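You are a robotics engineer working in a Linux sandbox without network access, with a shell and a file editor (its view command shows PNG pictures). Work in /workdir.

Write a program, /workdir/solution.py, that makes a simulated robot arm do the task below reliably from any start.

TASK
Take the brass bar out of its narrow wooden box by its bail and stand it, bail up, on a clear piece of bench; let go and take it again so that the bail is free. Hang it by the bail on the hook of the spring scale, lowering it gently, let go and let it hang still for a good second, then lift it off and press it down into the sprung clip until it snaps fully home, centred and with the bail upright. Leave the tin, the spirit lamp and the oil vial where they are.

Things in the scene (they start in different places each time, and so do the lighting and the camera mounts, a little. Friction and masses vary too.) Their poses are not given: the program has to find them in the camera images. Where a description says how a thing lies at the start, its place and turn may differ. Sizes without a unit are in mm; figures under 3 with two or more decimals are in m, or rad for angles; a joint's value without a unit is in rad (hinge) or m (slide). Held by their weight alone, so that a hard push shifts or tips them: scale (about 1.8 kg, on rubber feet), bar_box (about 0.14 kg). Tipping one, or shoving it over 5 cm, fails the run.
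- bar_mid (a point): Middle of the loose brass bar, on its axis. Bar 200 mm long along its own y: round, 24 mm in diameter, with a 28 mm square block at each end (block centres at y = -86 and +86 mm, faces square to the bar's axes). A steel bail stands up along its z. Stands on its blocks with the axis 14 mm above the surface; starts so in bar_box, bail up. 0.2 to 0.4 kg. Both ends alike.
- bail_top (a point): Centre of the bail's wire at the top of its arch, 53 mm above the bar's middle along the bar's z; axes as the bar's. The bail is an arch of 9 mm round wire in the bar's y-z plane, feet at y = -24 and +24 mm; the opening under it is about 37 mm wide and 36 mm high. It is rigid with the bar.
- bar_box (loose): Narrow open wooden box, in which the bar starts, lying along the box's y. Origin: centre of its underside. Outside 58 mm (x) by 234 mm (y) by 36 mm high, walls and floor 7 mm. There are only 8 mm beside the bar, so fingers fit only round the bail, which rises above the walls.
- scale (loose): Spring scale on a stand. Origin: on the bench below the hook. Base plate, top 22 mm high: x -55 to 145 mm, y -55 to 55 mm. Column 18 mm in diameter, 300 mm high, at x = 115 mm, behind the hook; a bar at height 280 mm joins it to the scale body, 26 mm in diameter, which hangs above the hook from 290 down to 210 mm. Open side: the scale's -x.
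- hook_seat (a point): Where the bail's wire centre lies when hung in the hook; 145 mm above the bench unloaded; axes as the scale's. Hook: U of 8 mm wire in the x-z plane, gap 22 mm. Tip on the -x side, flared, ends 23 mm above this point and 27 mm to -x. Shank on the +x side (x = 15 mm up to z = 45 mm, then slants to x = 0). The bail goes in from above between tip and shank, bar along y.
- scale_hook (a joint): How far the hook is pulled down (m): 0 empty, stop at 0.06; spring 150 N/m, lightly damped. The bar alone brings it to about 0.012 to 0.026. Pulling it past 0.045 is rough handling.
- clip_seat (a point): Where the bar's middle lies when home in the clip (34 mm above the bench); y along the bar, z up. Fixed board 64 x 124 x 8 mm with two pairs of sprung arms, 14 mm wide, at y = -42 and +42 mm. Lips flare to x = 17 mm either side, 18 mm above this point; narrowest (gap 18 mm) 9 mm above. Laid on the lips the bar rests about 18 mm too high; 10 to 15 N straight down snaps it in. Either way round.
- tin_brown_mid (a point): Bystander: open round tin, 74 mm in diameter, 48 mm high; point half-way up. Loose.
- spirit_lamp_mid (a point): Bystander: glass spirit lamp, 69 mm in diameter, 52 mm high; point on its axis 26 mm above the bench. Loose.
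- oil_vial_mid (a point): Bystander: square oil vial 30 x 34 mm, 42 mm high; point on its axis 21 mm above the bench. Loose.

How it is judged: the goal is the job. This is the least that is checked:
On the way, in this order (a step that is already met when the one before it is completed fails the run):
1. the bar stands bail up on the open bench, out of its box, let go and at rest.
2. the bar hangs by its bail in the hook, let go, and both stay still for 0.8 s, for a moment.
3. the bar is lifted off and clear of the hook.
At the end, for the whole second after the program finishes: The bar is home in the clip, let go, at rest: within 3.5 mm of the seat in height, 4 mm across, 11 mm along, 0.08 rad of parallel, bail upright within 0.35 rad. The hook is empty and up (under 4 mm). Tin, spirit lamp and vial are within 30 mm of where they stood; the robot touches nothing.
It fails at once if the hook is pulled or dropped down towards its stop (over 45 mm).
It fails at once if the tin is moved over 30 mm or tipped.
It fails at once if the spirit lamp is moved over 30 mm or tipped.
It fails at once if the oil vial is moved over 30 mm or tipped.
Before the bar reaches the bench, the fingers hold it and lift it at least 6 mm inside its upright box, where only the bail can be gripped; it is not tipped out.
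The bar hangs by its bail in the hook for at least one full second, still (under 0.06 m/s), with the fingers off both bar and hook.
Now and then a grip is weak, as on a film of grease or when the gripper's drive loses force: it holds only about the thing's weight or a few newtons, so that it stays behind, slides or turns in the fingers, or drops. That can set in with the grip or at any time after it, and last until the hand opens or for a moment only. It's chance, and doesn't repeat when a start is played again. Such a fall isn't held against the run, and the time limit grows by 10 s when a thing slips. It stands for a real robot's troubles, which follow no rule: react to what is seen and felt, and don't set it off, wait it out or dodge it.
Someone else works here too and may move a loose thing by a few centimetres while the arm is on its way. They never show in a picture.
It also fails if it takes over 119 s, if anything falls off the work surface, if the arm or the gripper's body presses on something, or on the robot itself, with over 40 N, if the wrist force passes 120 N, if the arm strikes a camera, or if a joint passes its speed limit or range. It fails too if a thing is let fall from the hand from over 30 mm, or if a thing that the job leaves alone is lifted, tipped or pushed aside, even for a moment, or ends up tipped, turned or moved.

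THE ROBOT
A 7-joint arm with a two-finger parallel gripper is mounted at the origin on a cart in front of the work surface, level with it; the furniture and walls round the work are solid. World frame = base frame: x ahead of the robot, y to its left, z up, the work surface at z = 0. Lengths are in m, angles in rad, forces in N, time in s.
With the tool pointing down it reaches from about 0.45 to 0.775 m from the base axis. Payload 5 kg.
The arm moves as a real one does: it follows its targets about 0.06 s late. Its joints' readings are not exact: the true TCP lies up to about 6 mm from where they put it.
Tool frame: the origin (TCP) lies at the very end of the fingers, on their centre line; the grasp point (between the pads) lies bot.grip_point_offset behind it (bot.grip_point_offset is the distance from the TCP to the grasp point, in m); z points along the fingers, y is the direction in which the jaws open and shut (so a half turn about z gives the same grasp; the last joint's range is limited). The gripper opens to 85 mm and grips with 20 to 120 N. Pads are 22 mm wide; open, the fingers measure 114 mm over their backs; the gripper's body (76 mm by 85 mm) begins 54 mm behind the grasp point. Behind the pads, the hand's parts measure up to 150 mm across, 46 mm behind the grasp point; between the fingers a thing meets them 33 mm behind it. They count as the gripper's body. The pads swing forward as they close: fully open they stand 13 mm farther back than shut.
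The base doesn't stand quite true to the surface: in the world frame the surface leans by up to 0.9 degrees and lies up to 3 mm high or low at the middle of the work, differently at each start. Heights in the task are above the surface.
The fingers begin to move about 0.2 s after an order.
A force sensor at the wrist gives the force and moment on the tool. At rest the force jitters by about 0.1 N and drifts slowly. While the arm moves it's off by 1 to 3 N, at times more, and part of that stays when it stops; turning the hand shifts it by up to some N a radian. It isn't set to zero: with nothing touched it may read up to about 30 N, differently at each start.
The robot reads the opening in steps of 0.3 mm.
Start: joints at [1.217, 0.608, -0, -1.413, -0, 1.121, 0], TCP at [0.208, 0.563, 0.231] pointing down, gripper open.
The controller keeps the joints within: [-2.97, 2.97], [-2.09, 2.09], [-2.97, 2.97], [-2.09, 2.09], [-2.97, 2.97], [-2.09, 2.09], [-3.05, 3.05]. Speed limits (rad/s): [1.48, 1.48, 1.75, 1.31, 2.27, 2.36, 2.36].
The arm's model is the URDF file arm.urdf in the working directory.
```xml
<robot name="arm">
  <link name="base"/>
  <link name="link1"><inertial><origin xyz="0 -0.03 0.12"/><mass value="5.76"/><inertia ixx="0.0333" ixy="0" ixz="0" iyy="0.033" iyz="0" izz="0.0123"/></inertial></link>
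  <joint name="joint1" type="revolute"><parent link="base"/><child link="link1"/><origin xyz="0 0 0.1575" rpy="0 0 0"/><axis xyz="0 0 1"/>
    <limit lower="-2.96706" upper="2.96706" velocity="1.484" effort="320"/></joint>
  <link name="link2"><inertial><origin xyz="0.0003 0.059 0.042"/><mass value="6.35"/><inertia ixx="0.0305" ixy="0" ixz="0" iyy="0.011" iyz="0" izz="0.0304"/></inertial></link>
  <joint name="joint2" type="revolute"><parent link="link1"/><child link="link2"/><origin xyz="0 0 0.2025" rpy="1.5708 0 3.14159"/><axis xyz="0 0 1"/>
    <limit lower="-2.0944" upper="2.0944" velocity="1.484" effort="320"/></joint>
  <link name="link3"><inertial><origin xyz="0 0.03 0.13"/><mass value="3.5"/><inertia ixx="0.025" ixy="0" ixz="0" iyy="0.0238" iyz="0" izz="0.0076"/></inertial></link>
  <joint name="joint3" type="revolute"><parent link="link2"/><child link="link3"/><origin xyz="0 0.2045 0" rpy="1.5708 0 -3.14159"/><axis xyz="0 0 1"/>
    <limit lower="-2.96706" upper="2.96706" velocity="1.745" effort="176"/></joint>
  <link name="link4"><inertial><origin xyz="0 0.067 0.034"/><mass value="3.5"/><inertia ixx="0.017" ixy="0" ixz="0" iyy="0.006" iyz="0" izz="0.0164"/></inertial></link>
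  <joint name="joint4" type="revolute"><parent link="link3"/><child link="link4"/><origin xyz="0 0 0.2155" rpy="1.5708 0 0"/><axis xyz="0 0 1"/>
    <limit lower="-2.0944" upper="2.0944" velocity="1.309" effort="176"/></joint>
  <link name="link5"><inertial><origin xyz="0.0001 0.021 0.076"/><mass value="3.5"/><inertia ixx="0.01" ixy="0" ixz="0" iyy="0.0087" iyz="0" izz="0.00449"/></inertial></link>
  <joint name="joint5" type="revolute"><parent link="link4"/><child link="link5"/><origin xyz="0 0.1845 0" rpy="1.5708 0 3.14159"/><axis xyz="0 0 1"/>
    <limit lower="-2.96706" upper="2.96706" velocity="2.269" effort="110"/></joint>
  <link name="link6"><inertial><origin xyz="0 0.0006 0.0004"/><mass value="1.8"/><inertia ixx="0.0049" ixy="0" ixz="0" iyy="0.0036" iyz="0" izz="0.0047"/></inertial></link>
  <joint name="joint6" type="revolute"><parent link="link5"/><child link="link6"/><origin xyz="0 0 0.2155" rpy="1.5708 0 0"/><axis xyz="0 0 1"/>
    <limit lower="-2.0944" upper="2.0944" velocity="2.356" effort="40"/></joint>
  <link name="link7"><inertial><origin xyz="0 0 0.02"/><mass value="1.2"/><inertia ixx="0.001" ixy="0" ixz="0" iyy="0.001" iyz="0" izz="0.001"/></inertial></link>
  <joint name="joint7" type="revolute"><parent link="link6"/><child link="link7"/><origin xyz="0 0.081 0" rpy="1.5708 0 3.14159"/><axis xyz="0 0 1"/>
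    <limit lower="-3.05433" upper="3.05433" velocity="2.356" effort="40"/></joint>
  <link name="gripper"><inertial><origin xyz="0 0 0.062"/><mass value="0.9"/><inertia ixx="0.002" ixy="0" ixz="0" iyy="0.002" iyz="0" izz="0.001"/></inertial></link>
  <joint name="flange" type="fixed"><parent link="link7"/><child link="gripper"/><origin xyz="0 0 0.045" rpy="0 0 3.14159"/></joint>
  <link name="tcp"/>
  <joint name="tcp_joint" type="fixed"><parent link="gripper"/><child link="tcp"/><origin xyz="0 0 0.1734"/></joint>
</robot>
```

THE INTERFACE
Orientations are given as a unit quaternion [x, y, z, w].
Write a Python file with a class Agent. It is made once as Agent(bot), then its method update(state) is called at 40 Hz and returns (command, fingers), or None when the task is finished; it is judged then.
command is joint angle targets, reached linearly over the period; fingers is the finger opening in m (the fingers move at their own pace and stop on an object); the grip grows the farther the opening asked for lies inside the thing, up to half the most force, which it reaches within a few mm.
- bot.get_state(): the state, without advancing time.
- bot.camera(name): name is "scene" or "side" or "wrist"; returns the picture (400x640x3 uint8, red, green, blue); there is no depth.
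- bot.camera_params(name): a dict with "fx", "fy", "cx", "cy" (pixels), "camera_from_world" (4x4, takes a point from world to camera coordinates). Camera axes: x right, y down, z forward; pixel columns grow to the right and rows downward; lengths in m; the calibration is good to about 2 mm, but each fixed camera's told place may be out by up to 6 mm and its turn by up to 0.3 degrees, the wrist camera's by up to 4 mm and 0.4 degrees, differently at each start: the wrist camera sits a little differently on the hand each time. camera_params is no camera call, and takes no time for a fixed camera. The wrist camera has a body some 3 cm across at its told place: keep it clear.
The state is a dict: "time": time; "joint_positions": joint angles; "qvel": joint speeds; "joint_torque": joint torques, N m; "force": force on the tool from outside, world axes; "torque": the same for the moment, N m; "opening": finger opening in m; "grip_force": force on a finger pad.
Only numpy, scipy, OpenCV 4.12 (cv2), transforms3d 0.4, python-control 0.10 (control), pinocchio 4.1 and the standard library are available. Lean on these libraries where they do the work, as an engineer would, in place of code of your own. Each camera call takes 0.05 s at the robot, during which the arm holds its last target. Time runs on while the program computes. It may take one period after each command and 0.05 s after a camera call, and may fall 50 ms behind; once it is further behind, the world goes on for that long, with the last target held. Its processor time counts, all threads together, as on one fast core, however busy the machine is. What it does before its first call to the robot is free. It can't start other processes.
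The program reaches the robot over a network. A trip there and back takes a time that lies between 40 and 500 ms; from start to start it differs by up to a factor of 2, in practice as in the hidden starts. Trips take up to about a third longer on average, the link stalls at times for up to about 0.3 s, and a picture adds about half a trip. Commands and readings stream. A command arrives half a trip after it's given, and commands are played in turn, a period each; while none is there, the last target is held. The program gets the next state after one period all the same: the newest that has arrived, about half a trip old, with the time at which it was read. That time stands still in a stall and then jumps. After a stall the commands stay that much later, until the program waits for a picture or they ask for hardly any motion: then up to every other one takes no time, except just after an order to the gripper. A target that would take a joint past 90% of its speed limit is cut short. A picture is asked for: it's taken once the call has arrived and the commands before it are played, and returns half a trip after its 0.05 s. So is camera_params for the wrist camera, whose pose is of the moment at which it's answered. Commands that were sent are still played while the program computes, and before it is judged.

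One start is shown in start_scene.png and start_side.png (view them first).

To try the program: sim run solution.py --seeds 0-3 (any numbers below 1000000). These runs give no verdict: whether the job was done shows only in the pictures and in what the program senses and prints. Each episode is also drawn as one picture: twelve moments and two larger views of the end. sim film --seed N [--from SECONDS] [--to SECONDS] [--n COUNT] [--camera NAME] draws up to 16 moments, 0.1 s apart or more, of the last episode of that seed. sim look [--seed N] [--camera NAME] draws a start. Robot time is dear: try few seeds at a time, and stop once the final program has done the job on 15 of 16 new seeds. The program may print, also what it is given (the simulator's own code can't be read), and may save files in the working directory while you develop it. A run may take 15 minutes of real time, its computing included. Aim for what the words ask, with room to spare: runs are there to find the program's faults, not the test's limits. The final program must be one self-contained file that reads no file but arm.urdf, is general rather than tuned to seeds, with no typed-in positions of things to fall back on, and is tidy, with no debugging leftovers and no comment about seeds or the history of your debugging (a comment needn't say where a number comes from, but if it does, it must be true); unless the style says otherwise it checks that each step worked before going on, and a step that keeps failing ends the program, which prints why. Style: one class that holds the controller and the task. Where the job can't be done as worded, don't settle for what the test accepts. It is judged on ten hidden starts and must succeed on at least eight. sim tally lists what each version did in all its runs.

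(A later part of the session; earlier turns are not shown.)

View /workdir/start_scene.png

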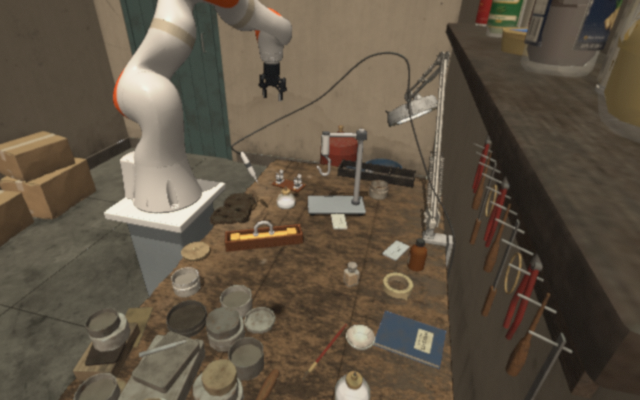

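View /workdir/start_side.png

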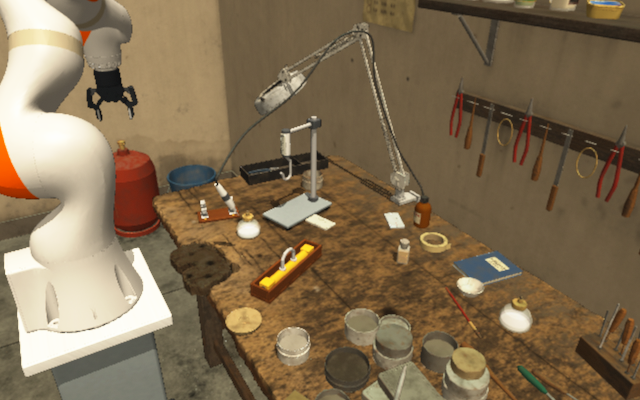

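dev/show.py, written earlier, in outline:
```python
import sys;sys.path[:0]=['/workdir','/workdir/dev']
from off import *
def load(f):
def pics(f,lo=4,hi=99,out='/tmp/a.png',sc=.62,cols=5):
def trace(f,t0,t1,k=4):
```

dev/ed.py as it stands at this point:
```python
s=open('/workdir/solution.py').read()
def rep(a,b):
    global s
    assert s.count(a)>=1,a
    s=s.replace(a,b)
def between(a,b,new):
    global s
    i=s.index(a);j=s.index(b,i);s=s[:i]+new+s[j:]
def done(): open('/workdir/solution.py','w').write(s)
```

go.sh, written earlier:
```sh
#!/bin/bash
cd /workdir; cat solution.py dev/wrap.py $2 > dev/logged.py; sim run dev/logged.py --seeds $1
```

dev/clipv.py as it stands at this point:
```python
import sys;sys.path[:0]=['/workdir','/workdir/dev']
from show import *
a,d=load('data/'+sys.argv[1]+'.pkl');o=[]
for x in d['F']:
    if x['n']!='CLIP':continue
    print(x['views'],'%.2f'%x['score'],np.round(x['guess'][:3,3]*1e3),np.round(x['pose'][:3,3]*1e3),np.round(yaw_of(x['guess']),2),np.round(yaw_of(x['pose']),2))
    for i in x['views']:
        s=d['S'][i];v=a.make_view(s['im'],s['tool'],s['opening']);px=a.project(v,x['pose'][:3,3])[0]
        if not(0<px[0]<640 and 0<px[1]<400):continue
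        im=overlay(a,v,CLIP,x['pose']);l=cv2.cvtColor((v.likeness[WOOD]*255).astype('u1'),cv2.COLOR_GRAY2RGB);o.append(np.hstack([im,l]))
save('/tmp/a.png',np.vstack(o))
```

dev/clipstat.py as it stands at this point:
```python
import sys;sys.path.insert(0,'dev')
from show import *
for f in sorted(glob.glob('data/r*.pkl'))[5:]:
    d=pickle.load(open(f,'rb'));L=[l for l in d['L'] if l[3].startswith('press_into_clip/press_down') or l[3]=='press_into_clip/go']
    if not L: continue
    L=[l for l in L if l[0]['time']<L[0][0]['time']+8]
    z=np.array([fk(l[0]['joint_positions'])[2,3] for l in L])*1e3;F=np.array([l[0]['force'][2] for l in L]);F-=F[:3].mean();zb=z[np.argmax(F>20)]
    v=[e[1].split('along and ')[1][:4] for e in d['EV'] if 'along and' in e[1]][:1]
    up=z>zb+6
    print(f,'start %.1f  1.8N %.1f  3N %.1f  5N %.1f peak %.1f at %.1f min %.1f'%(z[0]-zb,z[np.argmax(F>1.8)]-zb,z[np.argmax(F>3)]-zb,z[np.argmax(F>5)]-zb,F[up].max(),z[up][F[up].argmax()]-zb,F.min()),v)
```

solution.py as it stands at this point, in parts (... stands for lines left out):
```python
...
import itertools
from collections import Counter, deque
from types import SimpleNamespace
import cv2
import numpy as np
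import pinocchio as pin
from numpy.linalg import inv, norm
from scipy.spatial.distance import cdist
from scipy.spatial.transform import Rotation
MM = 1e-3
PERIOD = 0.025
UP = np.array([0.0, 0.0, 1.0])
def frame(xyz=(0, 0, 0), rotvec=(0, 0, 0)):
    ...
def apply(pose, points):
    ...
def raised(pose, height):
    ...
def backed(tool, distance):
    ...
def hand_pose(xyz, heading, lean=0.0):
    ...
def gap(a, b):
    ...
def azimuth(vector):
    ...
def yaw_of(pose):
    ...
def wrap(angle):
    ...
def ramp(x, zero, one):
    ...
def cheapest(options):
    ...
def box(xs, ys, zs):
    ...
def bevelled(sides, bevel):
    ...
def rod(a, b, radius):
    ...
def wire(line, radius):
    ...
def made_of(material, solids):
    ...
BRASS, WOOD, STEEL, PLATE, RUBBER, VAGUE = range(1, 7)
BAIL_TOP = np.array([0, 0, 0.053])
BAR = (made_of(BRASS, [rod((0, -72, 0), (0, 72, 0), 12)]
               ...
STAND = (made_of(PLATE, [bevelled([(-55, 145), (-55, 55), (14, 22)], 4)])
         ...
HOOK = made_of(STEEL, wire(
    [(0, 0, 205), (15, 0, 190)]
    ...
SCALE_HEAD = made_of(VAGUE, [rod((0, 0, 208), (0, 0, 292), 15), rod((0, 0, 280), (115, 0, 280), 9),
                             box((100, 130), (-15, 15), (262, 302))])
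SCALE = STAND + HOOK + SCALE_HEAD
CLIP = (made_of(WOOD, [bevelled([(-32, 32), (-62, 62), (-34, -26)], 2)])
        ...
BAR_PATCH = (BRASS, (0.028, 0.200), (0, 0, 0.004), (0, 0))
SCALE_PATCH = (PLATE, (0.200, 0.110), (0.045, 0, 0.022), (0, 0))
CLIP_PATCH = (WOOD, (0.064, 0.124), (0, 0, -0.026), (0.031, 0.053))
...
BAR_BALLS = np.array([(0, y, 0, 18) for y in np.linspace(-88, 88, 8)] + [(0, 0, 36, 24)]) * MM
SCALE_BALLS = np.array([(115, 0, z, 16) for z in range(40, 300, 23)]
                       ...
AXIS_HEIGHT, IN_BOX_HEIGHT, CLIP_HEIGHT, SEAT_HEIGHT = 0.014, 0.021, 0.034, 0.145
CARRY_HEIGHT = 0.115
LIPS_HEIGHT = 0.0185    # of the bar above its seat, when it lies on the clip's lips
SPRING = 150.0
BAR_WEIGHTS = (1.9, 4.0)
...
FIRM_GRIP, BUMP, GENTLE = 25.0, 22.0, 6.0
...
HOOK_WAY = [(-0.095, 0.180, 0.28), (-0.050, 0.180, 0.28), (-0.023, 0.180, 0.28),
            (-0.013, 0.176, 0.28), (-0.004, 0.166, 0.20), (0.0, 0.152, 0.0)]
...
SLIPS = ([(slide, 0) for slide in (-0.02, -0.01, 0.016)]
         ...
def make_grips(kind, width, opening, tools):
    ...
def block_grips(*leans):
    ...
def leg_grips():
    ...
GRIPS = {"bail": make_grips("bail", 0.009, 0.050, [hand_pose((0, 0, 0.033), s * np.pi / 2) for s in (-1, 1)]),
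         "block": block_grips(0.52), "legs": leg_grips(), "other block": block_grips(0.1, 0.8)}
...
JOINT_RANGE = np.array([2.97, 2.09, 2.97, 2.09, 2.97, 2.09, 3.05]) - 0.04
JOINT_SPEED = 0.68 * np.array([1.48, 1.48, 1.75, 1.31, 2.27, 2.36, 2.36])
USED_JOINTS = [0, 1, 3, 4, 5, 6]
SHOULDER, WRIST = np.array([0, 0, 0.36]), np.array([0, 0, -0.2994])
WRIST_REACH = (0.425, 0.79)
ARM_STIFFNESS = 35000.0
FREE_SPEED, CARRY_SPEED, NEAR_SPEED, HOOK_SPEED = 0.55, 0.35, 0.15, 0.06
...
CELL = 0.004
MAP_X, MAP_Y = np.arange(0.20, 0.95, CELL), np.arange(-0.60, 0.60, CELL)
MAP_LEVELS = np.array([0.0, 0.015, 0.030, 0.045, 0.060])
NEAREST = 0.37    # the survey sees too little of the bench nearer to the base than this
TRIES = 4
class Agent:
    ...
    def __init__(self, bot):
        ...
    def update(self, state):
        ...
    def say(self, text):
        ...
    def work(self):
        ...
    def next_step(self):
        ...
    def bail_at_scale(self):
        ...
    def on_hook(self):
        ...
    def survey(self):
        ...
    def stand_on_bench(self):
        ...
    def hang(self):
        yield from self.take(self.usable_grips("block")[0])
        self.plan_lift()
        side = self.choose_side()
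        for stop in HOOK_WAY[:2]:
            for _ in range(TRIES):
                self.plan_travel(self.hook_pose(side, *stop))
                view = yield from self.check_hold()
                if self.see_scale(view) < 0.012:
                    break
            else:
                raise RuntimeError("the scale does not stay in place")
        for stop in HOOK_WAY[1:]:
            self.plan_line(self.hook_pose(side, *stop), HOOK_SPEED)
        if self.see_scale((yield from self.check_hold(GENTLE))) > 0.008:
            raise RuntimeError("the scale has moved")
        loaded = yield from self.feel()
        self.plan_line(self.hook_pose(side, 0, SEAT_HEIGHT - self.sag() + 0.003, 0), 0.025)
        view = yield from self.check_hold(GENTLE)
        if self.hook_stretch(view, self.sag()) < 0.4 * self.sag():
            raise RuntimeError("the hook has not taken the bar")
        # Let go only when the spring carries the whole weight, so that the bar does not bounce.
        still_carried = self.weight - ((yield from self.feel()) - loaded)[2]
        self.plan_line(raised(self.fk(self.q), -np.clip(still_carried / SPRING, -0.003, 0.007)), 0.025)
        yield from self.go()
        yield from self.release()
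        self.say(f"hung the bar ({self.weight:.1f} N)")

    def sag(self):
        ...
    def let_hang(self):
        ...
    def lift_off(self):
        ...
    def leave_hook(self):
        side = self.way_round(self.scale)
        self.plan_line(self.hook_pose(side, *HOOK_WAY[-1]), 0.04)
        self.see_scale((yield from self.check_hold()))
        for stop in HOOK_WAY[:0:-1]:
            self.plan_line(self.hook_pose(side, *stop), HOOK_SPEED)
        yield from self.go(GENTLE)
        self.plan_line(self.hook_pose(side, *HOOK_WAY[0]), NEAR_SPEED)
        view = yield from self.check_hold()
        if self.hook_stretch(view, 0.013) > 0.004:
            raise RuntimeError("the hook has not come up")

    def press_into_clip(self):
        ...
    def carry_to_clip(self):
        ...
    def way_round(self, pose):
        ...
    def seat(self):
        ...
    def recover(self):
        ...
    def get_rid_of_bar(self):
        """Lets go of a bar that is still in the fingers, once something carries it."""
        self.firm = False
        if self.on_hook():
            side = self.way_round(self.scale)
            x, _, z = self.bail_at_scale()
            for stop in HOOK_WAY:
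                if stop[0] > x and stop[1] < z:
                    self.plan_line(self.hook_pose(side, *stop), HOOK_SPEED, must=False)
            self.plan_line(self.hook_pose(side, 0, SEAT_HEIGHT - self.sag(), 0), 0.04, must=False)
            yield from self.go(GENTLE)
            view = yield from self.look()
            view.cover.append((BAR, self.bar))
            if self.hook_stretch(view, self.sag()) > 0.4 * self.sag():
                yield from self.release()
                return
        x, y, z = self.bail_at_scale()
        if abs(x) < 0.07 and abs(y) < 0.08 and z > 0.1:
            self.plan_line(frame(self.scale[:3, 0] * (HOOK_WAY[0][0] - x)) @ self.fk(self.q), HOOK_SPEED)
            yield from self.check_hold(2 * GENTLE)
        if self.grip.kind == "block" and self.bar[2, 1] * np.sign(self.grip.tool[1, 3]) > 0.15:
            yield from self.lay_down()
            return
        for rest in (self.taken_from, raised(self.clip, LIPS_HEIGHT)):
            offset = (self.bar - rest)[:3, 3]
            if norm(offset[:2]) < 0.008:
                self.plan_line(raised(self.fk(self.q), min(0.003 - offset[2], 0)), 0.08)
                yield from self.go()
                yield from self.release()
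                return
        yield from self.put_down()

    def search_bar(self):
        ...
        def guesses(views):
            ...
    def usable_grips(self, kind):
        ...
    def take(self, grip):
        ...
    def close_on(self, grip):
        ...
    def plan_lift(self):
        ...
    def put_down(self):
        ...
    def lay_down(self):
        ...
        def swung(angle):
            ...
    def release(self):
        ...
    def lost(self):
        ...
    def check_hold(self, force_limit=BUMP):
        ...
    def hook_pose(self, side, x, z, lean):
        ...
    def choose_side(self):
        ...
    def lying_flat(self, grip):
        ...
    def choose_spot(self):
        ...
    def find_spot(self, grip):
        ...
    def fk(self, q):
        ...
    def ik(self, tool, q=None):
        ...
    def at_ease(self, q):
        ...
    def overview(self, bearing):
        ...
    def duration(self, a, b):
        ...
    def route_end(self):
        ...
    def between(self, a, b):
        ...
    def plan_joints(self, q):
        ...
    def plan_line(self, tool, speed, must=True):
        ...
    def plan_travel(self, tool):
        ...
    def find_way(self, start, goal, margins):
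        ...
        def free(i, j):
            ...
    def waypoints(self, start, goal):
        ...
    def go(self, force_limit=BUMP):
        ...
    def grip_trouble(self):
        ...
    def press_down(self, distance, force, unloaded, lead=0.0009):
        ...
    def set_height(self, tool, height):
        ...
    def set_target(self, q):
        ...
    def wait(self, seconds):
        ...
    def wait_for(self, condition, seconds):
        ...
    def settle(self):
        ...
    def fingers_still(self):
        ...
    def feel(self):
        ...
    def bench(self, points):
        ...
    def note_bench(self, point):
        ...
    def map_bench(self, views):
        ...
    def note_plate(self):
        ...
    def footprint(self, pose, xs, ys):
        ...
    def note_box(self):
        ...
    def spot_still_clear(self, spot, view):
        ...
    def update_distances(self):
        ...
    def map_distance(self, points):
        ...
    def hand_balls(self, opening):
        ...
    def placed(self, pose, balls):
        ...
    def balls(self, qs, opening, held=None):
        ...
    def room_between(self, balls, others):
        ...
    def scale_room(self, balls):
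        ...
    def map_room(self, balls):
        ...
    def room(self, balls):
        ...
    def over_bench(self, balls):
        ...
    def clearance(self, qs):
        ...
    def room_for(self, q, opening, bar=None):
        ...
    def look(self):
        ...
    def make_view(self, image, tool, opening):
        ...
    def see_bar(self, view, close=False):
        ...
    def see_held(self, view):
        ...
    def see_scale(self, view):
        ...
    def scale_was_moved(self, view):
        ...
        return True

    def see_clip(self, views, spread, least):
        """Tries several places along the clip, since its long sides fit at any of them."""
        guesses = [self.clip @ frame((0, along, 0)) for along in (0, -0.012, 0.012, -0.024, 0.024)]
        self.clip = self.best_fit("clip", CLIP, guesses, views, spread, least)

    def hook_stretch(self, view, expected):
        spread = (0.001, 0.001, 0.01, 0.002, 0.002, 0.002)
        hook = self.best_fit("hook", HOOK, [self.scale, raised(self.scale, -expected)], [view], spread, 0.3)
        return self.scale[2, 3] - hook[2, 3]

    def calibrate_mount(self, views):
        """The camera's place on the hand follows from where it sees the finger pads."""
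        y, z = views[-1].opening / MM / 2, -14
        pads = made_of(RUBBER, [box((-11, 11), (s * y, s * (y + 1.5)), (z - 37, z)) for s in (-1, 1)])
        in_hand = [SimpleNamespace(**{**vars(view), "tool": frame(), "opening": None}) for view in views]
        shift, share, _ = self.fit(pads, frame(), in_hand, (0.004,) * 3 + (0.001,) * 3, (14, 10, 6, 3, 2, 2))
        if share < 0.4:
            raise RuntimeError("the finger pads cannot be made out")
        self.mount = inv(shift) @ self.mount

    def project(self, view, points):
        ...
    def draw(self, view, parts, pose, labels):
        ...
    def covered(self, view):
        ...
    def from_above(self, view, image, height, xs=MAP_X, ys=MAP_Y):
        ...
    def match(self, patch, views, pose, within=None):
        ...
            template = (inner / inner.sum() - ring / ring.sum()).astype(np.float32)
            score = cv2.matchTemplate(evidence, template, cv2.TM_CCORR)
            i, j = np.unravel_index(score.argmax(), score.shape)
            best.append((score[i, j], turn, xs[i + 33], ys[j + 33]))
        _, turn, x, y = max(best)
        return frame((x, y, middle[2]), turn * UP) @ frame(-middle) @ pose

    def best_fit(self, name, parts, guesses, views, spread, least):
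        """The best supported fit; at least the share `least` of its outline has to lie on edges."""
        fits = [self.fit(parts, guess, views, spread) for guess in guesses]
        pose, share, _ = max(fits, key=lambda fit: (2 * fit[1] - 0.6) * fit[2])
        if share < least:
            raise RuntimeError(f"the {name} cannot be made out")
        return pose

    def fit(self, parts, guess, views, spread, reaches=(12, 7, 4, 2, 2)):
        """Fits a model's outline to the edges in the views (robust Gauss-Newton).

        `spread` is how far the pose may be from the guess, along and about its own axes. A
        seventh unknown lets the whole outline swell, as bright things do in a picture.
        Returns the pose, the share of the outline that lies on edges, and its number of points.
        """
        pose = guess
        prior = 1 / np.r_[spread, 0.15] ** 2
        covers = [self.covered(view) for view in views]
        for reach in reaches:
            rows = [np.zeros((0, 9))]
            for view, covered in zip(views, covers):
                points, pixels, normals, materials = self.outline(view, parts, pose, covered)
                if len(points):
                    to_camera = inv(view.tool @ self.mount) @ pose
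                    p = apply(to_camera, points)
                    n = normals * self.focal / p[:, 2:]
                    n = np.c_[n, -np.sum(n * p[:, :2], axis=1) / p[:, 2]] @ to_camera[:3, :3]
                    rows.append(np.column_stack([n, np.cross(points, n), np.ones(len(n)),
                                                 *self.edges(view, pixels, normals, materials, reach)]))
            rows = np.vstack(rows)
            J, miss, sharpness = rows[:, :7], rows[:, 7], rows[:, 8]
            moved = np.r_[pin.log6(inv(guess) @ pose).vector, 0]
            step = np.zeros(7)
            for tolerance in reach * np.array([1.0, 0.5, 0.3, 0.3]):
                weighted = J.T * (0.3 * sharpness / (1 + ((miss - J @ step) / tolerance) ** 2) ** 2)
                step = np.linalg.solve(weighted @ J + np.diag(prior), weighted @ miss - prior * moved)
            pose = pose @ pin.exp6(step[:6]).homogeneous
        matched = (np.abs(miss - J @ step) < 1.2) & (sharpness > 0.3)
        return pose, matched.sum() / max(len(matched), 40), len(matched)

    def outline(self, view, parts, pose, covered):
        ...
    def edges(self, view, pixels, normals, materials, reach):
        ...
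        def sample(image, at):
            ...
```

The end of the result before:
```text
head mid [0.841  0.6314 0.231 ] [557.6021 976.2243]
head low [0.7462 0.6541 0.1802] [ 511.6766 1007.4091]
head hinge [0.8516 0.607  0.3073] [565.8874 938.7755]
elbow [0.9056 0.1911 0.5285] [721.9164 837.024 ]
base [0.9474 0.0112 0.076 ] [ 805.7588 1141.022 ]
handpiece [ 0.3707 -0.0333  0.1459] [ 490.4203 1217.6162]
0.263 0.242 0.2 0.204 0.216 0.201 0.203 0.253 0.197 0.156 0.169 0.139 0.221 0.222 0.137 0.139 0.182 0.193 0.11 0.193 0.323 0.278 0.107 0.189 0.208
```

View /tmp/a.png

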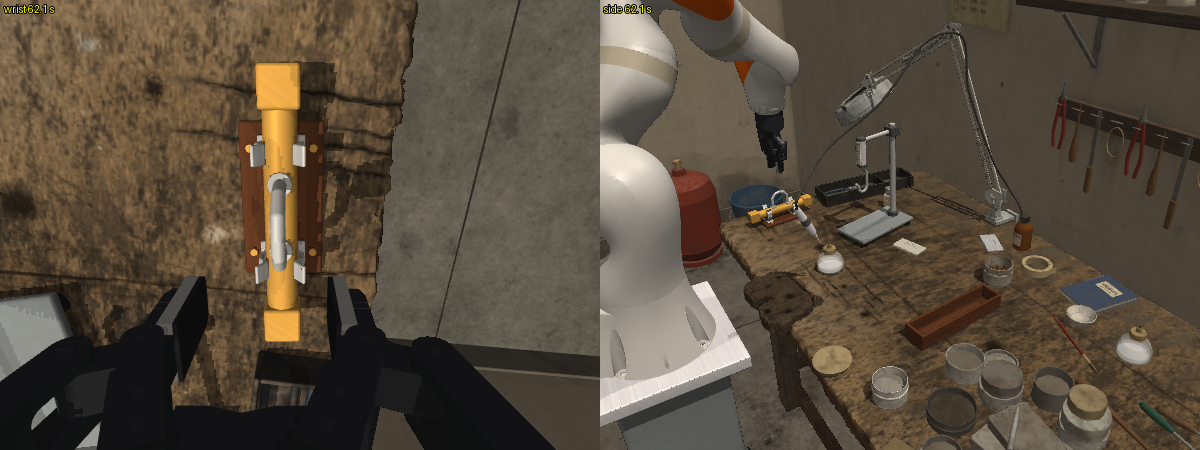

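```bash
cd /workdir && cat > dev/ends.py <<'E'
import cv2,numpy as np,sys,glob,os
o=[]
for s in sys.argv[1:]:
    f=max(glob.glob(f'/workdir/pics/film_*_{s}.png'),key=os.path.getmtime);im=cv2.imread(f)
    first=cv2.resize(im[:225,:300],(600,450),interpolation=cv2.INTER_CUBIC)[100:400,150:500];last=cv2.resize(im[450:675,900:],(600,450),interpolation=cv2.INTER_CUBIC)[100:400,150:500]
    r=np.hstack([im[675:,100:],cv2.resize(np.vstack([first[40:265],last[40:265]]),(350,450))]);cv2.putText(r,s,(10,40),0,1,(0,255,255),2);o.append(r)
cv2.imwrite('/tmp/a.png',np.vstack(o))
E
sim run solution.py --seeds 300-303; python dev/ends.py 300 301 302 303
```

View /tmp/a.png

```text
seed 300: ran (64.11 s, 2.17 s of it while the program computed)
  peaks (forces smoothed over 0.04 s; joint_speed as a share of its limit): {'wrist_N': 36.0, 'joint_speed': 0.68}; upsets: ['scale was moved 15 mm at 11.4 s']
  printed:
       4.5 s  found the bar, the scale and the clip
      17.0 s  stood the bar on the bench
      33.4 s  hung the bar (3.8 N)
      35.5 s  the bar has hung still
      40.9 s  'lift off' failed: the hook cannot be made out
      48.5 s  stood the bar on the bench
      49.3 s  found the bar again
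      62.7 s  the bar lies 0.3 mm across, -3.5 mm along and 0.8 mm above the seat
      62.7 s  done: the bar has been weighed and is home in the clip
seed 301: ran (87.25 s, 2.97 s of it while the program computed)
  peaks (forces smoothed over 0.04 s; joint_speed as a share of its limit): {'wrist_N': 29.15, 'joint_speed': 0.69}; upsets: ['scale was moved 23 mm at 6.3 s']
  printed:
       4.7 s  found the bar, the scale and the clip
      15.9 s  stood the bar on the bench
      22.7 s  'hang' failed: the scale cannot be made out
      29.9 s  stood the bar on the bench
      30.8 s  found the bar again
      36.2 s  'hang' failed: the scale cannot be made out
      41.9 s  stood the bar on the bench
      42.7 s  found the bar again
      55.5 s  hung the bar (2.6 N)
      57.7 s  the bar has hung still
      63.3 s  lifted the bar off the hook
      70.6 s  stood the bar on the bench
      85.8 s  the bar lies -0.1 mm across, 0.4 mm along and -0.5 mm above the seat
      85.8 s  done: the bar has been weighed and is home in the clip
seed 302: ran (58.52 s, 1.17 s of it while the program computed)
  peaks (forces smoothed over 0.04 s; joint_speed as a share of its limit): {'wrist_N': 31.17, 'joint_speed': 0.69}; upsets: ['scale was moved 35 mm at 10.9 s']
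  printed:
       4.6 s  found the bar, the scale and the clip
      16.3 s  stood the bar on the bench
      29.3 s  hung the bar (2.3 N)
      31.5 s  the bar has hung still
      36.7 s  lifted the bar off the hook
      42.6 s  stood the bar on the bench
      57.1 s  the bar lies 0.1 mm across, -2.9 mm along and 2.5 mm above the seat
      57.1 s  done: the bar has been weighed and is home in the clip
seed 303: ran (62.07 s, 1.32 s of it while the program computed)
  peaks (forces smoothed over 0.04 s; joint_speed as a share of its limit): {'wrist_N': 28.84, 'joint_speed': 0.68}
  printed:
       4.8 s  found the bar, the scale and the clip
      17.3 s  stood the bar on the bench
      30.1 s  hung the bar (2.9 N)
      32.4 s  the bar has hung still
      38.0 s  lifted the bar off the hook
      44.8 s  stood the bar on the bench
      60.6 s  the bar lies -0.4 mm across, -2.2 mm along and -0.8 mm above the seat
      60.6 s  done: the bar has been weighed and is home in the clip
seed 300 drawn, picture: /workdir/pics/film_50_300.png
seed 301 drawn, picture: /workdir/pics/film_50_301.png
seed 302 drawn, picture: /workdir/pics/film_50_302.png
seed 303 drawn, picture: /workdir/pics/film_50_303.png
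4 run
```

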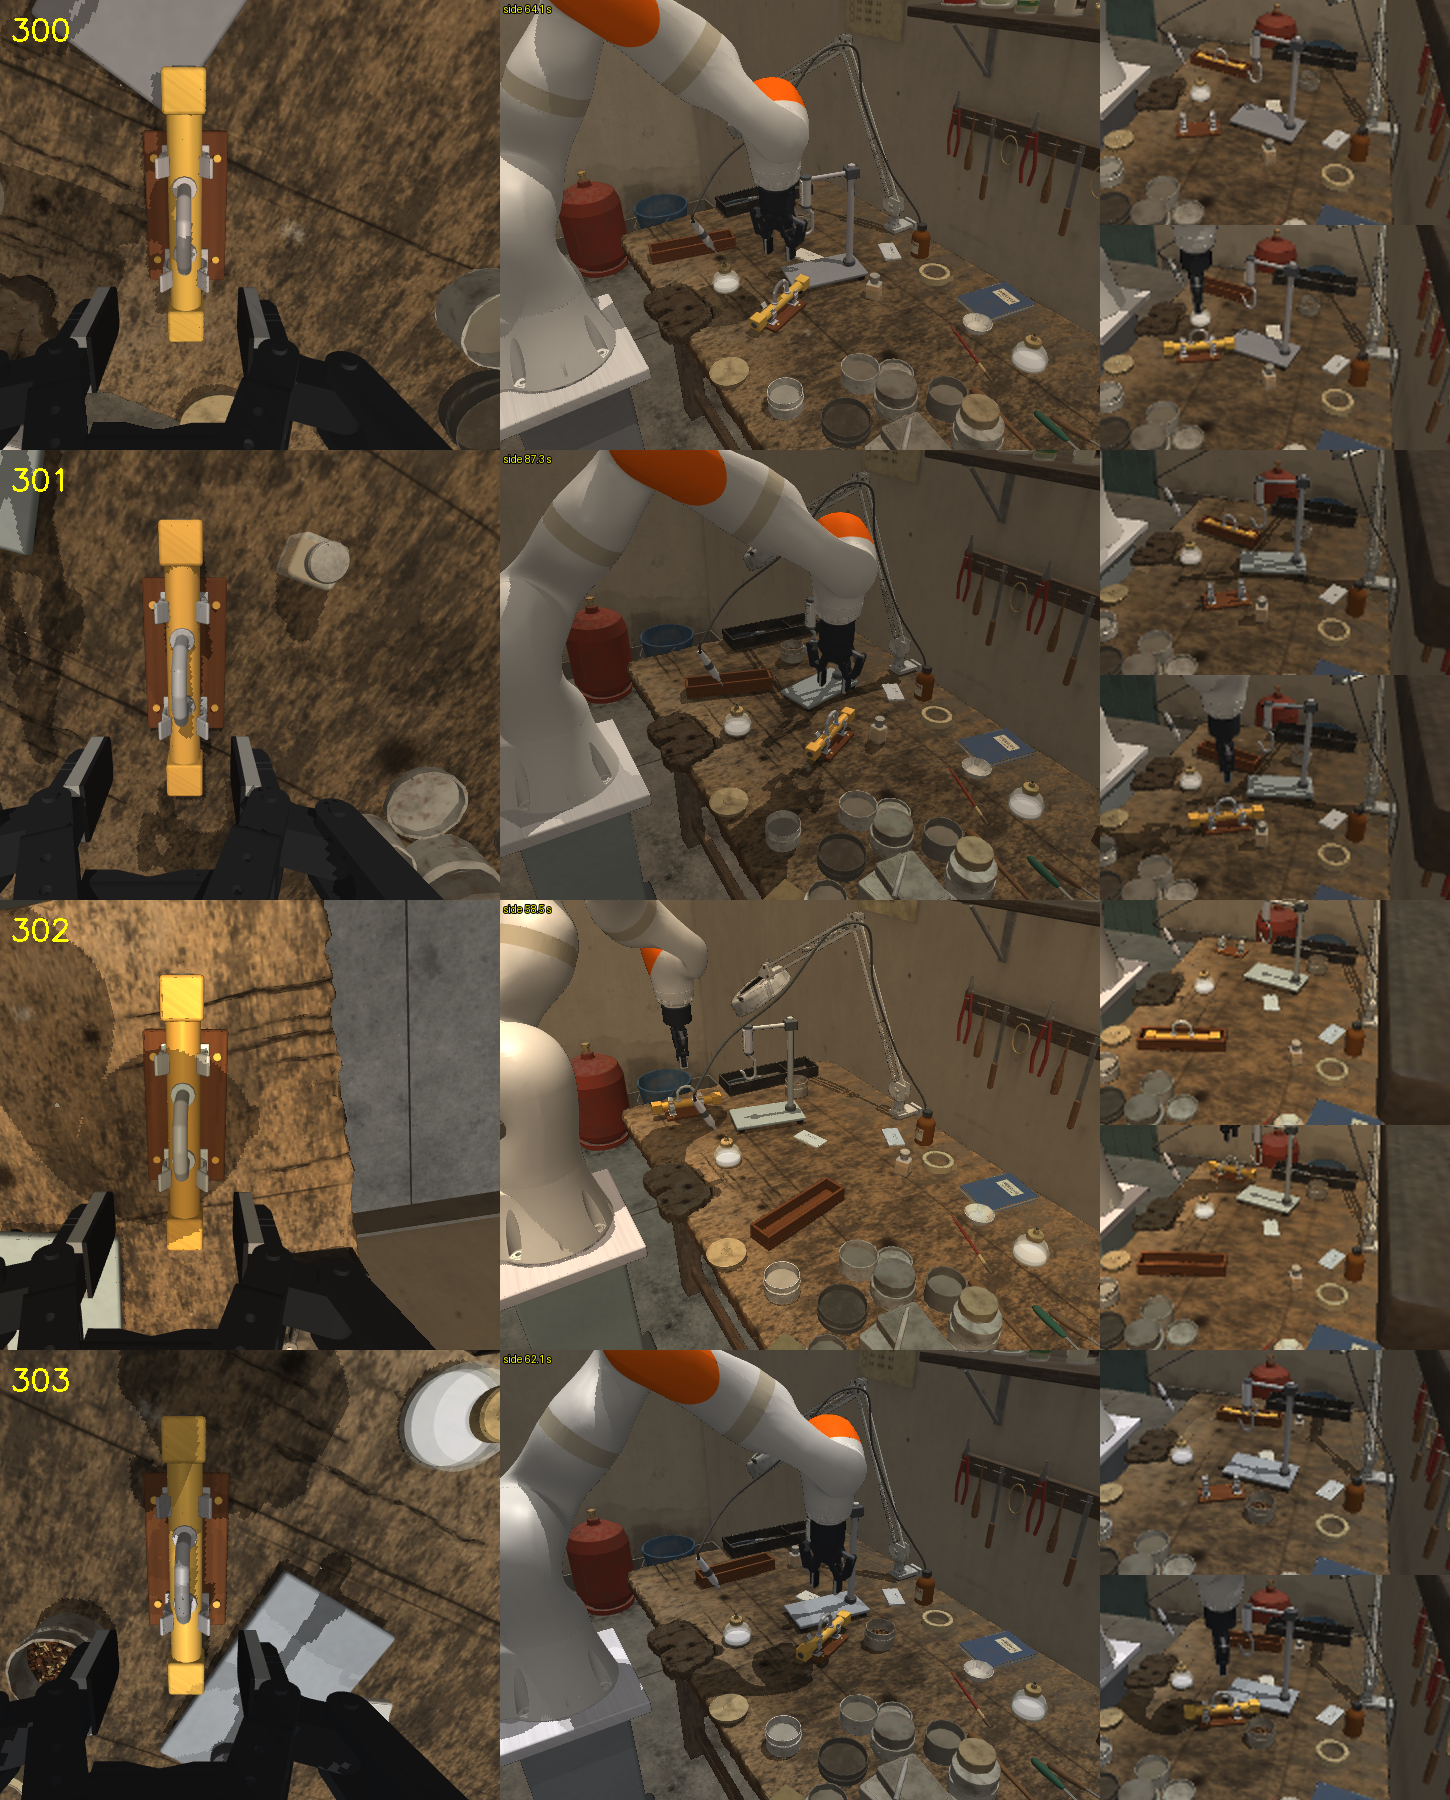

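```bash
cd /workdir && dev/go.sh 300-301
```

```text
seed 300: ran (64.58 s, 2.25 s of it while the program computed)
  peaks (forces smoothed over 0.04 s; joint_speed as a share of its limit): {'wrist_N': 37.29, 'joint_speed': 0.68}; upsets: ['scale was moved 15 mm at 11.4 s']
  printed:
       4.5 s  found the bar, the scale and the clip
      17.2 s  stood the bar on the bench
      33.6 s  hung the bar (3.8 N)
      35.7 s  the bar has hung still
      41.1 s  'lift off' failed: the hook cannot be made out
      48.9 s  stood the bar on the bench
      49.7 s  found the bar again
      63.0 s  the bar lies -0.1 mm across, 2.9 mm along and 0.8 mm above the seat
      63.0 s  done: the bar has been weighed and is home in the clip
    data/r21750674.pkl
seed 301: ran (87.72 s, 3.03 s of it while the program computed)
  peaks (forces smoothed over 0.04 s; joint_speed as a share of its limit): {'wrist_N': 27.02, 'joint_speed': 0.69}; upsets: ['scale was moved 23 mm at 6.3 s']
  printed:
       4.7 s  found the bar, the scale and the clip
      15.8 s  stood the bar on the bench
      22.7 s  'hang' failed: the scale cannot be made out
      29.8 s  stood the bar on the bench
      30.6 s  found the bar again
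      36.0 s  'hang' failed: the scale cannot be made out
      41.7 s  stood the bar on the bench
      42.5 s  found the bar again
      55.1 s  hung the bar (2.5 N)
      57.3 s  the bar has hung still
      63.0 s  lifted the bar off the hook
      69.5 s  stood the bar on the bench
      86.2 s  the bar lies 0.2 mm across, 2.0 mm along and -0.4 mm above the seat
      86.2 s  done: the bar has been weighed and is home in the clip
    data/r21772555.pkl
seed 300 drawn, picture: /workdir/pics/film_52_300.png
seed 301 drawn, picture: /workdir/pics/film_52_301.png
2 run
```

```bash
cd /workdir && cat > dev/scv.py <<'E'
import sys;sys.path[:0]=['/workdir','/workdir/dev']
from show import *
o=[]
for f,N in (('r21750674',('HOOK',)),('r21772555',('SCALE',))):
  a,d=load('data/'+f+'.pkl')
  for i,s in enumerate(d['S']):
    F=[x for x in d['F'] if x['n'] in N and x['views']==[i]]
    if not F: continue
    for x in F:print(f,i,'%.1f'%s['t'],x['n'],'%.2f'%x['score'],np.round(x['guess'][:3,3]*1e3),np.round(x['pose'][:3,3]*1e3),np.round([yaw_of(x['guess']),yaw_of(x['pose'])],2))
    x=max(F,key=lambda x:x['score'])
    if len(F)<2 or len(o)>6: continue
    v=a.make_view(s['im'],s['tool'],s['opening']);B=[y for y in d['F'] if y['n']=='BAR' and y['views']==[i]];v.cover.append((BAR,max(B,key=lambda y:y['score'])['pose']))
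    im=overlay(a,v,getattr(solution,x['n']),x['pose']);cv2.putText(im,'%d'%i,(5,390),0,.8,(255,255,0),2);l=cv2.cvtColor((v.likeness[STEEL]*255).astype('u1'),cv2.COLOR_GRAY2RGB);o.append(np.hstack([im,l]))
save('/tmp/a.png',np.vstack(o[:5]))
E
python dev/scv.py
```

View /tmp/a.png

```text
r21750674 13 32.4 HOOK 0.00 [599. -76.   2.] [599. -76.   2.] [-0.23 -0.23]
r21750674 13 32.4 HOOK 0.82 [599. -76. -23.] [599. -77. -18.] [-0.23 -0.23]
r21750674 19 41.1 HOOK 0.29 [599. -76.   2.] [599. -77.  -3.] [-0.23 -0.23]
r21750674 19 41.1 HOOK 0.27 [599. -76. -11.] [599. -77.  -3.] [-0.23 -0.23]
r21772555 6 11.5 SCALE 0.05 [619.  27.   0.] [622.  27.   0.] [-0.22 -0.22]
r21772555 9 22.7 SCALE 0.28 [619.  -5.   0.] [613.  -2.  -2.] [0.23 0.23]
r21772555 9 22.7 SCALE 0.39 [624.   2.   0.] [631.   2.  -2.] [0.26 0.23]
r21772555 11 24.1 SCALE 0.97 [628.   2.   0.] [634.   3.  -1.] [0.26 0.23]
r21772555 15 36.0 SCALE 0.29 [619.  -5.   0.] [614.  -2.  -2.] [0.23 0.23]
r21772555 15 36.0 SCALE 0.41 [624.   2.   0.] [631.   2.  -2.] [0.26 0.22]
r21772555 17 37.6 SCALE 0.97 [628.   2.   0.] [634.   3.  -1.] [0.26 0.23]
r21772555 21 48.0 SCALE 0.27 [619.  -5.   0.] [609.  -3.  -2.] [0.23 0.23]
r21772555 21 48.0 SCALE 0.88 [624.   2.   0.] [635.   3.  -1.] [0.26 0.23]
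r21772555 22 48.7 SCALE 0.87 [635.   3.  -1.] [635.   3.  -2.] [0.23 0.23]
r21772555 22 48.7 SCALE 0.87 [627.   2.  -1.] [635.   3.  -2.] [0.25 0.23]
r21772555 23 49.6 SCALE 0.88 [635.   3.  -2.] [636.   4.  -2.] [0.23 0.23]
r21772555 23 49.6 SCALE 0.88 [639.   6.  -2.] [636.   4.  -2.] [0.26 0.23]
r21772555 24 51.7 SCALE 0.95 [636.   4.  -2.] [635.   4.  -3.] [0.23 0.23]
r21772555 24 51.7 SCALE 0.95 [636.   2.  -2.] [635.   4.  -3.] [0.26 0.23]
r21772555 30 60.0 SCALE 0.95 [635.   5.  -3.] [635.   4.  -2.] [0.23 0.23]
r21772555 30 60.0 SCALE 0.94 [635.   4.  -3.] [635.   4.  -2.] [0.26 0.23]
r21772555 32 64.8 SCALE 0.30 [613.  15.  -2.] [616.   8.  -2.] [0.34 0.32]
```

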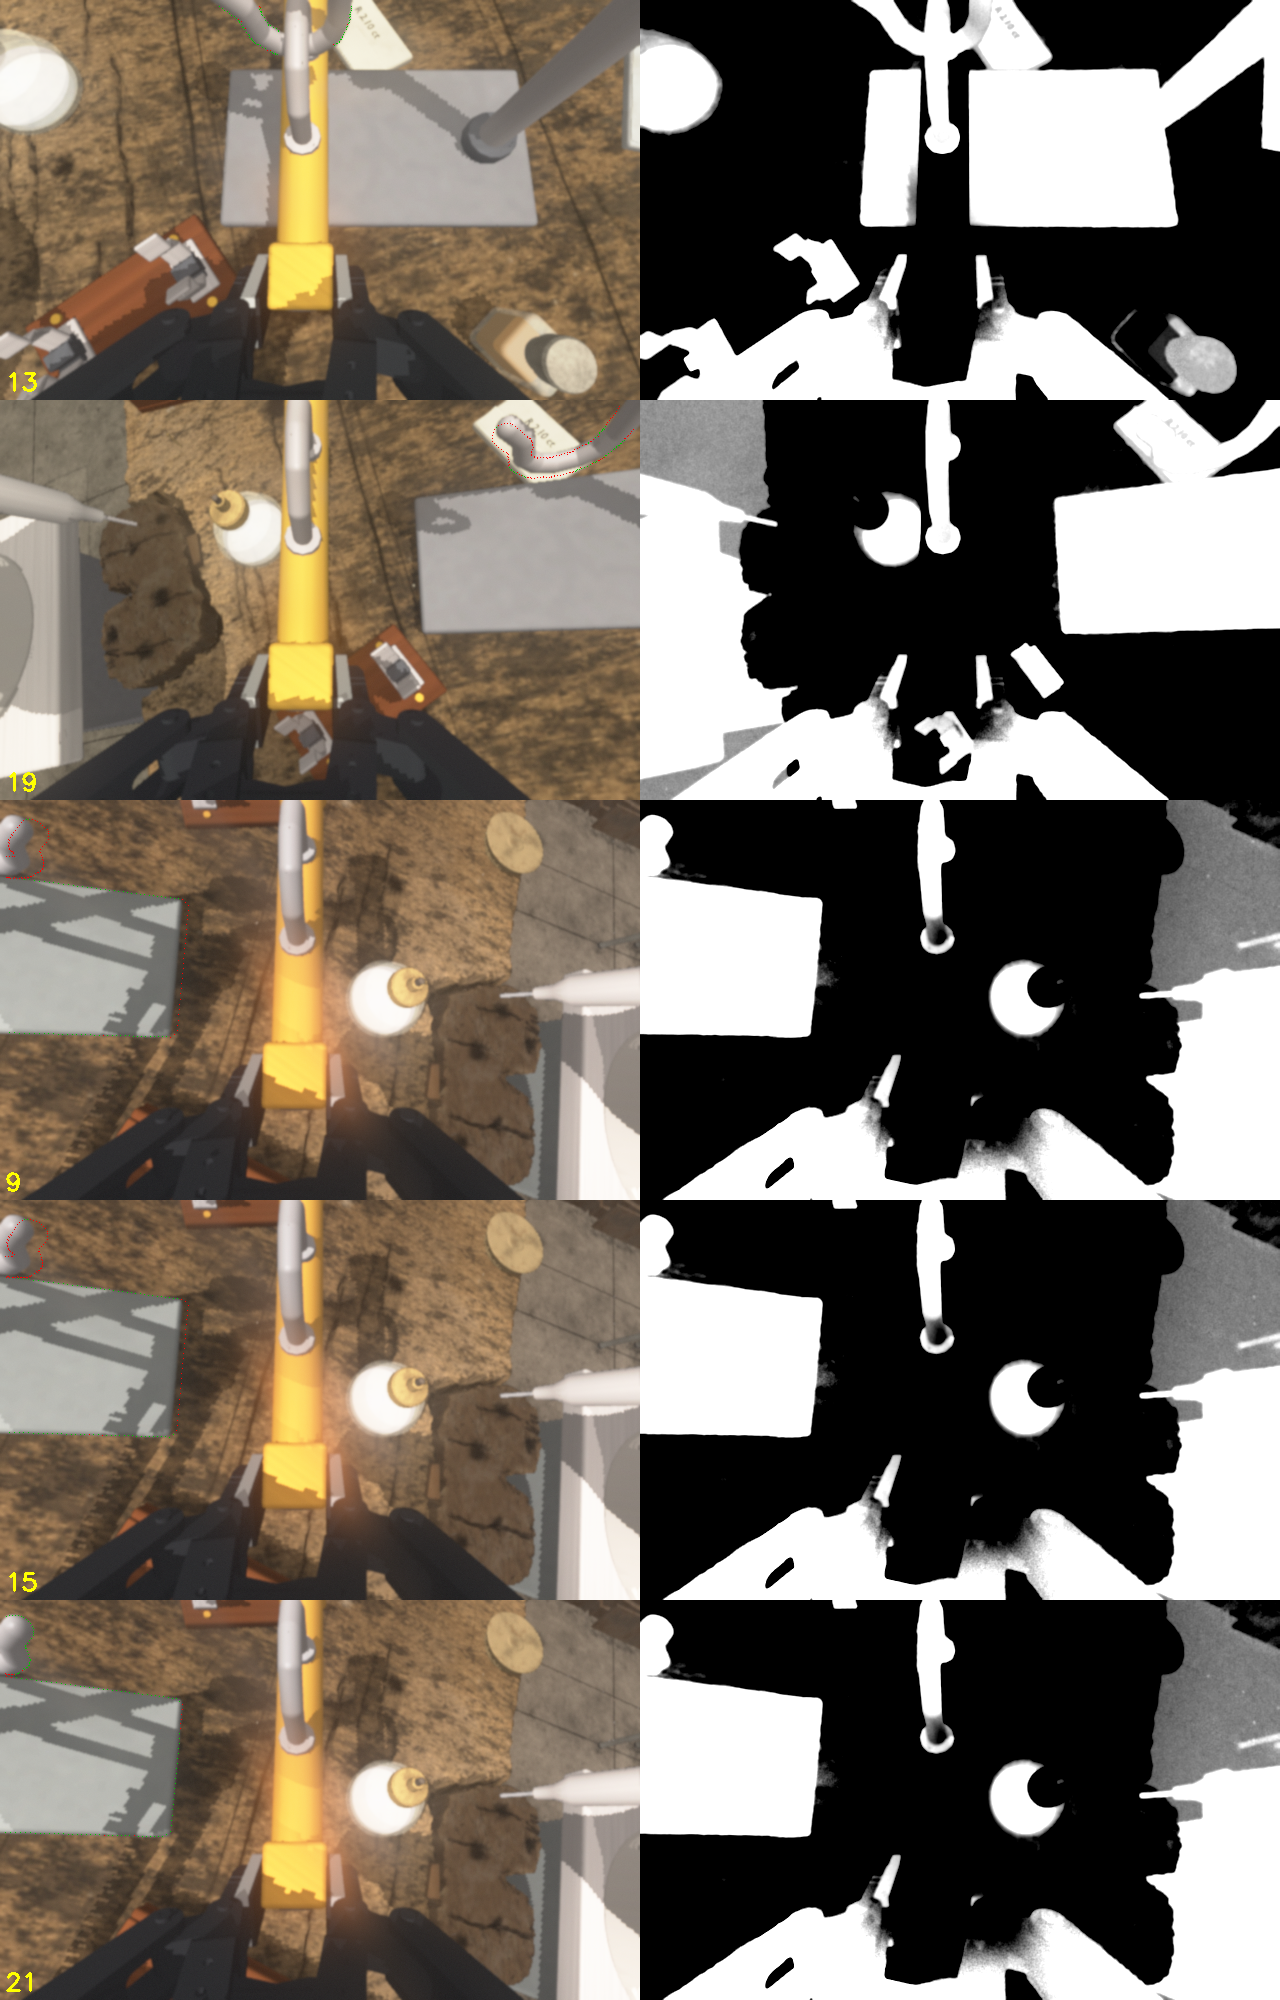

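```bash
cd /workdir && cp solution.py dev/v46.py; cat > /tmp/e.py <<'E'
import sys;sys.path.insert(0,'/workdir/dev')
from ed import *
rep('''TRIES = 4
''','''# How many pixels a fit looks for edges to either side, round by round.
NARROW, USUAL, WIDE = (3, 3, 2, 2), (12, 7, 4, 2, 2), (24, 16, 12, 7, 4, 2, 2)

TRIES = 4
''')
between('    def best_fit(','    def fit(','''    def best_fit(self, name, parts, guesses, views, spread, least, reaches=USUAL):
        """The best supported fit; at least the share `least` of its outline has to lie on edges."""
        def support(fit):
            return (2 * fit[1] - 0.6) * fit[2]

        best = max((self.fit(parts, guess, views, spread, reaches) for guess in guesses), key=support)
        if best[1] < 0.7:
            best = max(best, self.fit(parts, best[0], views, spread, WIDE), key=support)
        if best[1] < least:
            raise RuntimeError(f"the {name} cannot be made out")
        return best[0]

''')
rep("reaches=(12, 7, 4, 2, 2)):","reaches=USUAL):")
between('    def hook_stretch(','    def calibrate_mount(','''    def hook_stretch(self, view):
        """Tries the hook at many heights, since a wide search would stray to pale things behind it."""
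        guesses = [raised(self.scale, -stretch) for stretch in np.arange(0, 0.034, 0.002)]
        hook = self.best_fit("hook", HOOK, guesses, [view], (0.0015, 0.0015, 0.003, 0.002, 0.002, 0.002), 0.3, NARROW)
        return self.scale[2, 3] - hook[2, 3]

''')
rep("self.hook_stretch(view, self.sag())","self.hook_stretch(view)")
rep("self.hook_stretch(view, 0.013)","self.hook_stretch(view)")
done()
E
python /tmp/e.py; sed -i '/def best_fit(s,name/,+1d' dev/wrap.py; cat > dev/hookt.py <<'E'
import sys;sys.path[:0]=['/workdir','/workdir/dev']
from show import *
cv2.setNumThreads(0);rng=np.random.default_rng(0);E=[]
for f in sorted(glob.glob('data/r*.pkl'))[5:]:
    a,d=load(f);out='';a.note_plate=lambda:None;R=[];fit=a.fit
    a.fit=lambda *k:(R.append(fit(*k)),R[-1])[1]
    for i,s in enumerate(d['S']):
        for n in('HOOK','SCALE'):
            F=[x for x in d['F'] if x['n']==n and x['views']==[i]];B=[y for y in d['F'] if y['n']=='BAR' and y['views']==[i]]
            if len(F)<2 or not B: continue
            v=a.make_view(s['im'],s['tool'],s['opening']);v.cover.append((BAR,max(B,key=lambda y:y['score'])['pose']));x=max(F,key=lambda x:x['score']);a.scale=F[0]['guess'];R.clear()
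            if n=='HOOK':
                t=time.process_time()
                try: r='%.1f'%(1e3*a.hook_stretch(v))
                except RuntimeError: r='FAIL'
                out+=' | %.1f (%.2f) -> %s (%.2f)'%(1e3*(a.scale-x['pose'])[2,3],x['score'],r,max(k[1] for k in R));t=time.process_time()-t
            else:
                if x['score']<.5:
                    a.see_scale(v);out+=' | S %.2f -> %s'%(x['score'],np.round(a.scale[:3,3]*1e3))
                    continue
                for k in range(3):
                    ang=rng.uniform(0,6.3);a.scale=x['pose']@frame((.03*np.cos(ang),.03*np.sin(ang),0),rng.normal(0,.05)*UP)
                    try: a.see_scale(v);e=gap(a.scale,x['pose'])[0]*1e3
                    except RuntimeError: e=99
                    E.append(e)
                    if e>2.5: out+=' | S%d err %.0f'%(i,e)
    print(f[5:-4],out)
print(len(E),np.percentile(E,[50,90,99]),t)
E
python dev/hookt.py
```

```text
r19134712  | 12.1 (0.91) -> 11.9 (0.94) | 0.8 (0.81) -> 1.0 (0.82)
r19134874  | S13 err 29 | 12.3 (0.86) -> 11.3 (0.92) | 0.4 (0.93) -> 0.7 (0.93)
r19136432  | 16.2 (0.90) -> 16.0 (0.92) | -0.0 (0.88) -> 0.6 (0.91)
r19139271  | 14.2 (0.90) -> 13.7 (0.96) | 1.4 (0.82) -> 1.4 (0.84)
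r19489334  | 19.3 (0.86) -> 18.8 (0.86) | -1.3 (0.84) -> -1.2 (0.83)
r19547454  | S13 err 4 | S13 err 3
r19614927  | 12.1 (0.95) -> 11.5 (0.96) | -1.0 (0.92) -> -0.9 (0.91)
r19698448 
r19760509  | -0.2 (0.84) -> 0.0 (0.85)
r19845342  | 11.5 (0.92) -> 11.7 (0.92) | -1.5 (0.91) -> -1.0 (0.90)
r19914501  | 15.1 (0.93) -> 14.4 (1.00)
r20190932 
r20272554  | -1.3 (0.84) -> -1.1 (0.86)
r20362756  | 1.2 (0.78) -> 1.1 (0.79)
r20574684  | S10 err 6 | 15.5 (0.94) -> 15.1 (0.95) | -1.0 (0.82) -> -0.4 (0.85)
r20669511  | 17.4 (0.95) -> 18.6 (0.96) | -1.7 (0.51) -> -0.2 (0.88)
r20855116  | 19.7 (0.93) -> 19.2 (0.93) | -0.1 (0.81) -> -0.1 (0.82)
r20860522  | 10.8 (0.85) -> 8.9 (0.89) | 1.8 (0.79) -> 1.3 (0.80)
r20884937  | S9 err 99 | 13.5 (0.89) -> 13.2 (0.94) | 0.7 (0.77) -> 0.4 (0.80)
r20886699  | 16.1 (0.92) -> 15.0 (0.93) | 0.3 (0.91) -> 0.1 (0.91)
r21391718  | 10.7 (0.98) -> 10.4 (0.98) | 2.2 (0.85) -> 1.9 (0.84)
r21750674  | 20.6 (0.82) -> 20.9 (0.87) | 5.1 (0.29) -> 0.6 (0.78)
r21772555  | S 0.39 -> [635.   3.  -2.] | S 0.41 -> [635.   3.  -1.] | 13.1 (0.95) -> 13.3 (0.94) | -1.3 (0.82) -> -0.9 (0.82)
270 [0.0378 0.2317 4.6182] 0.1107611999999989
```

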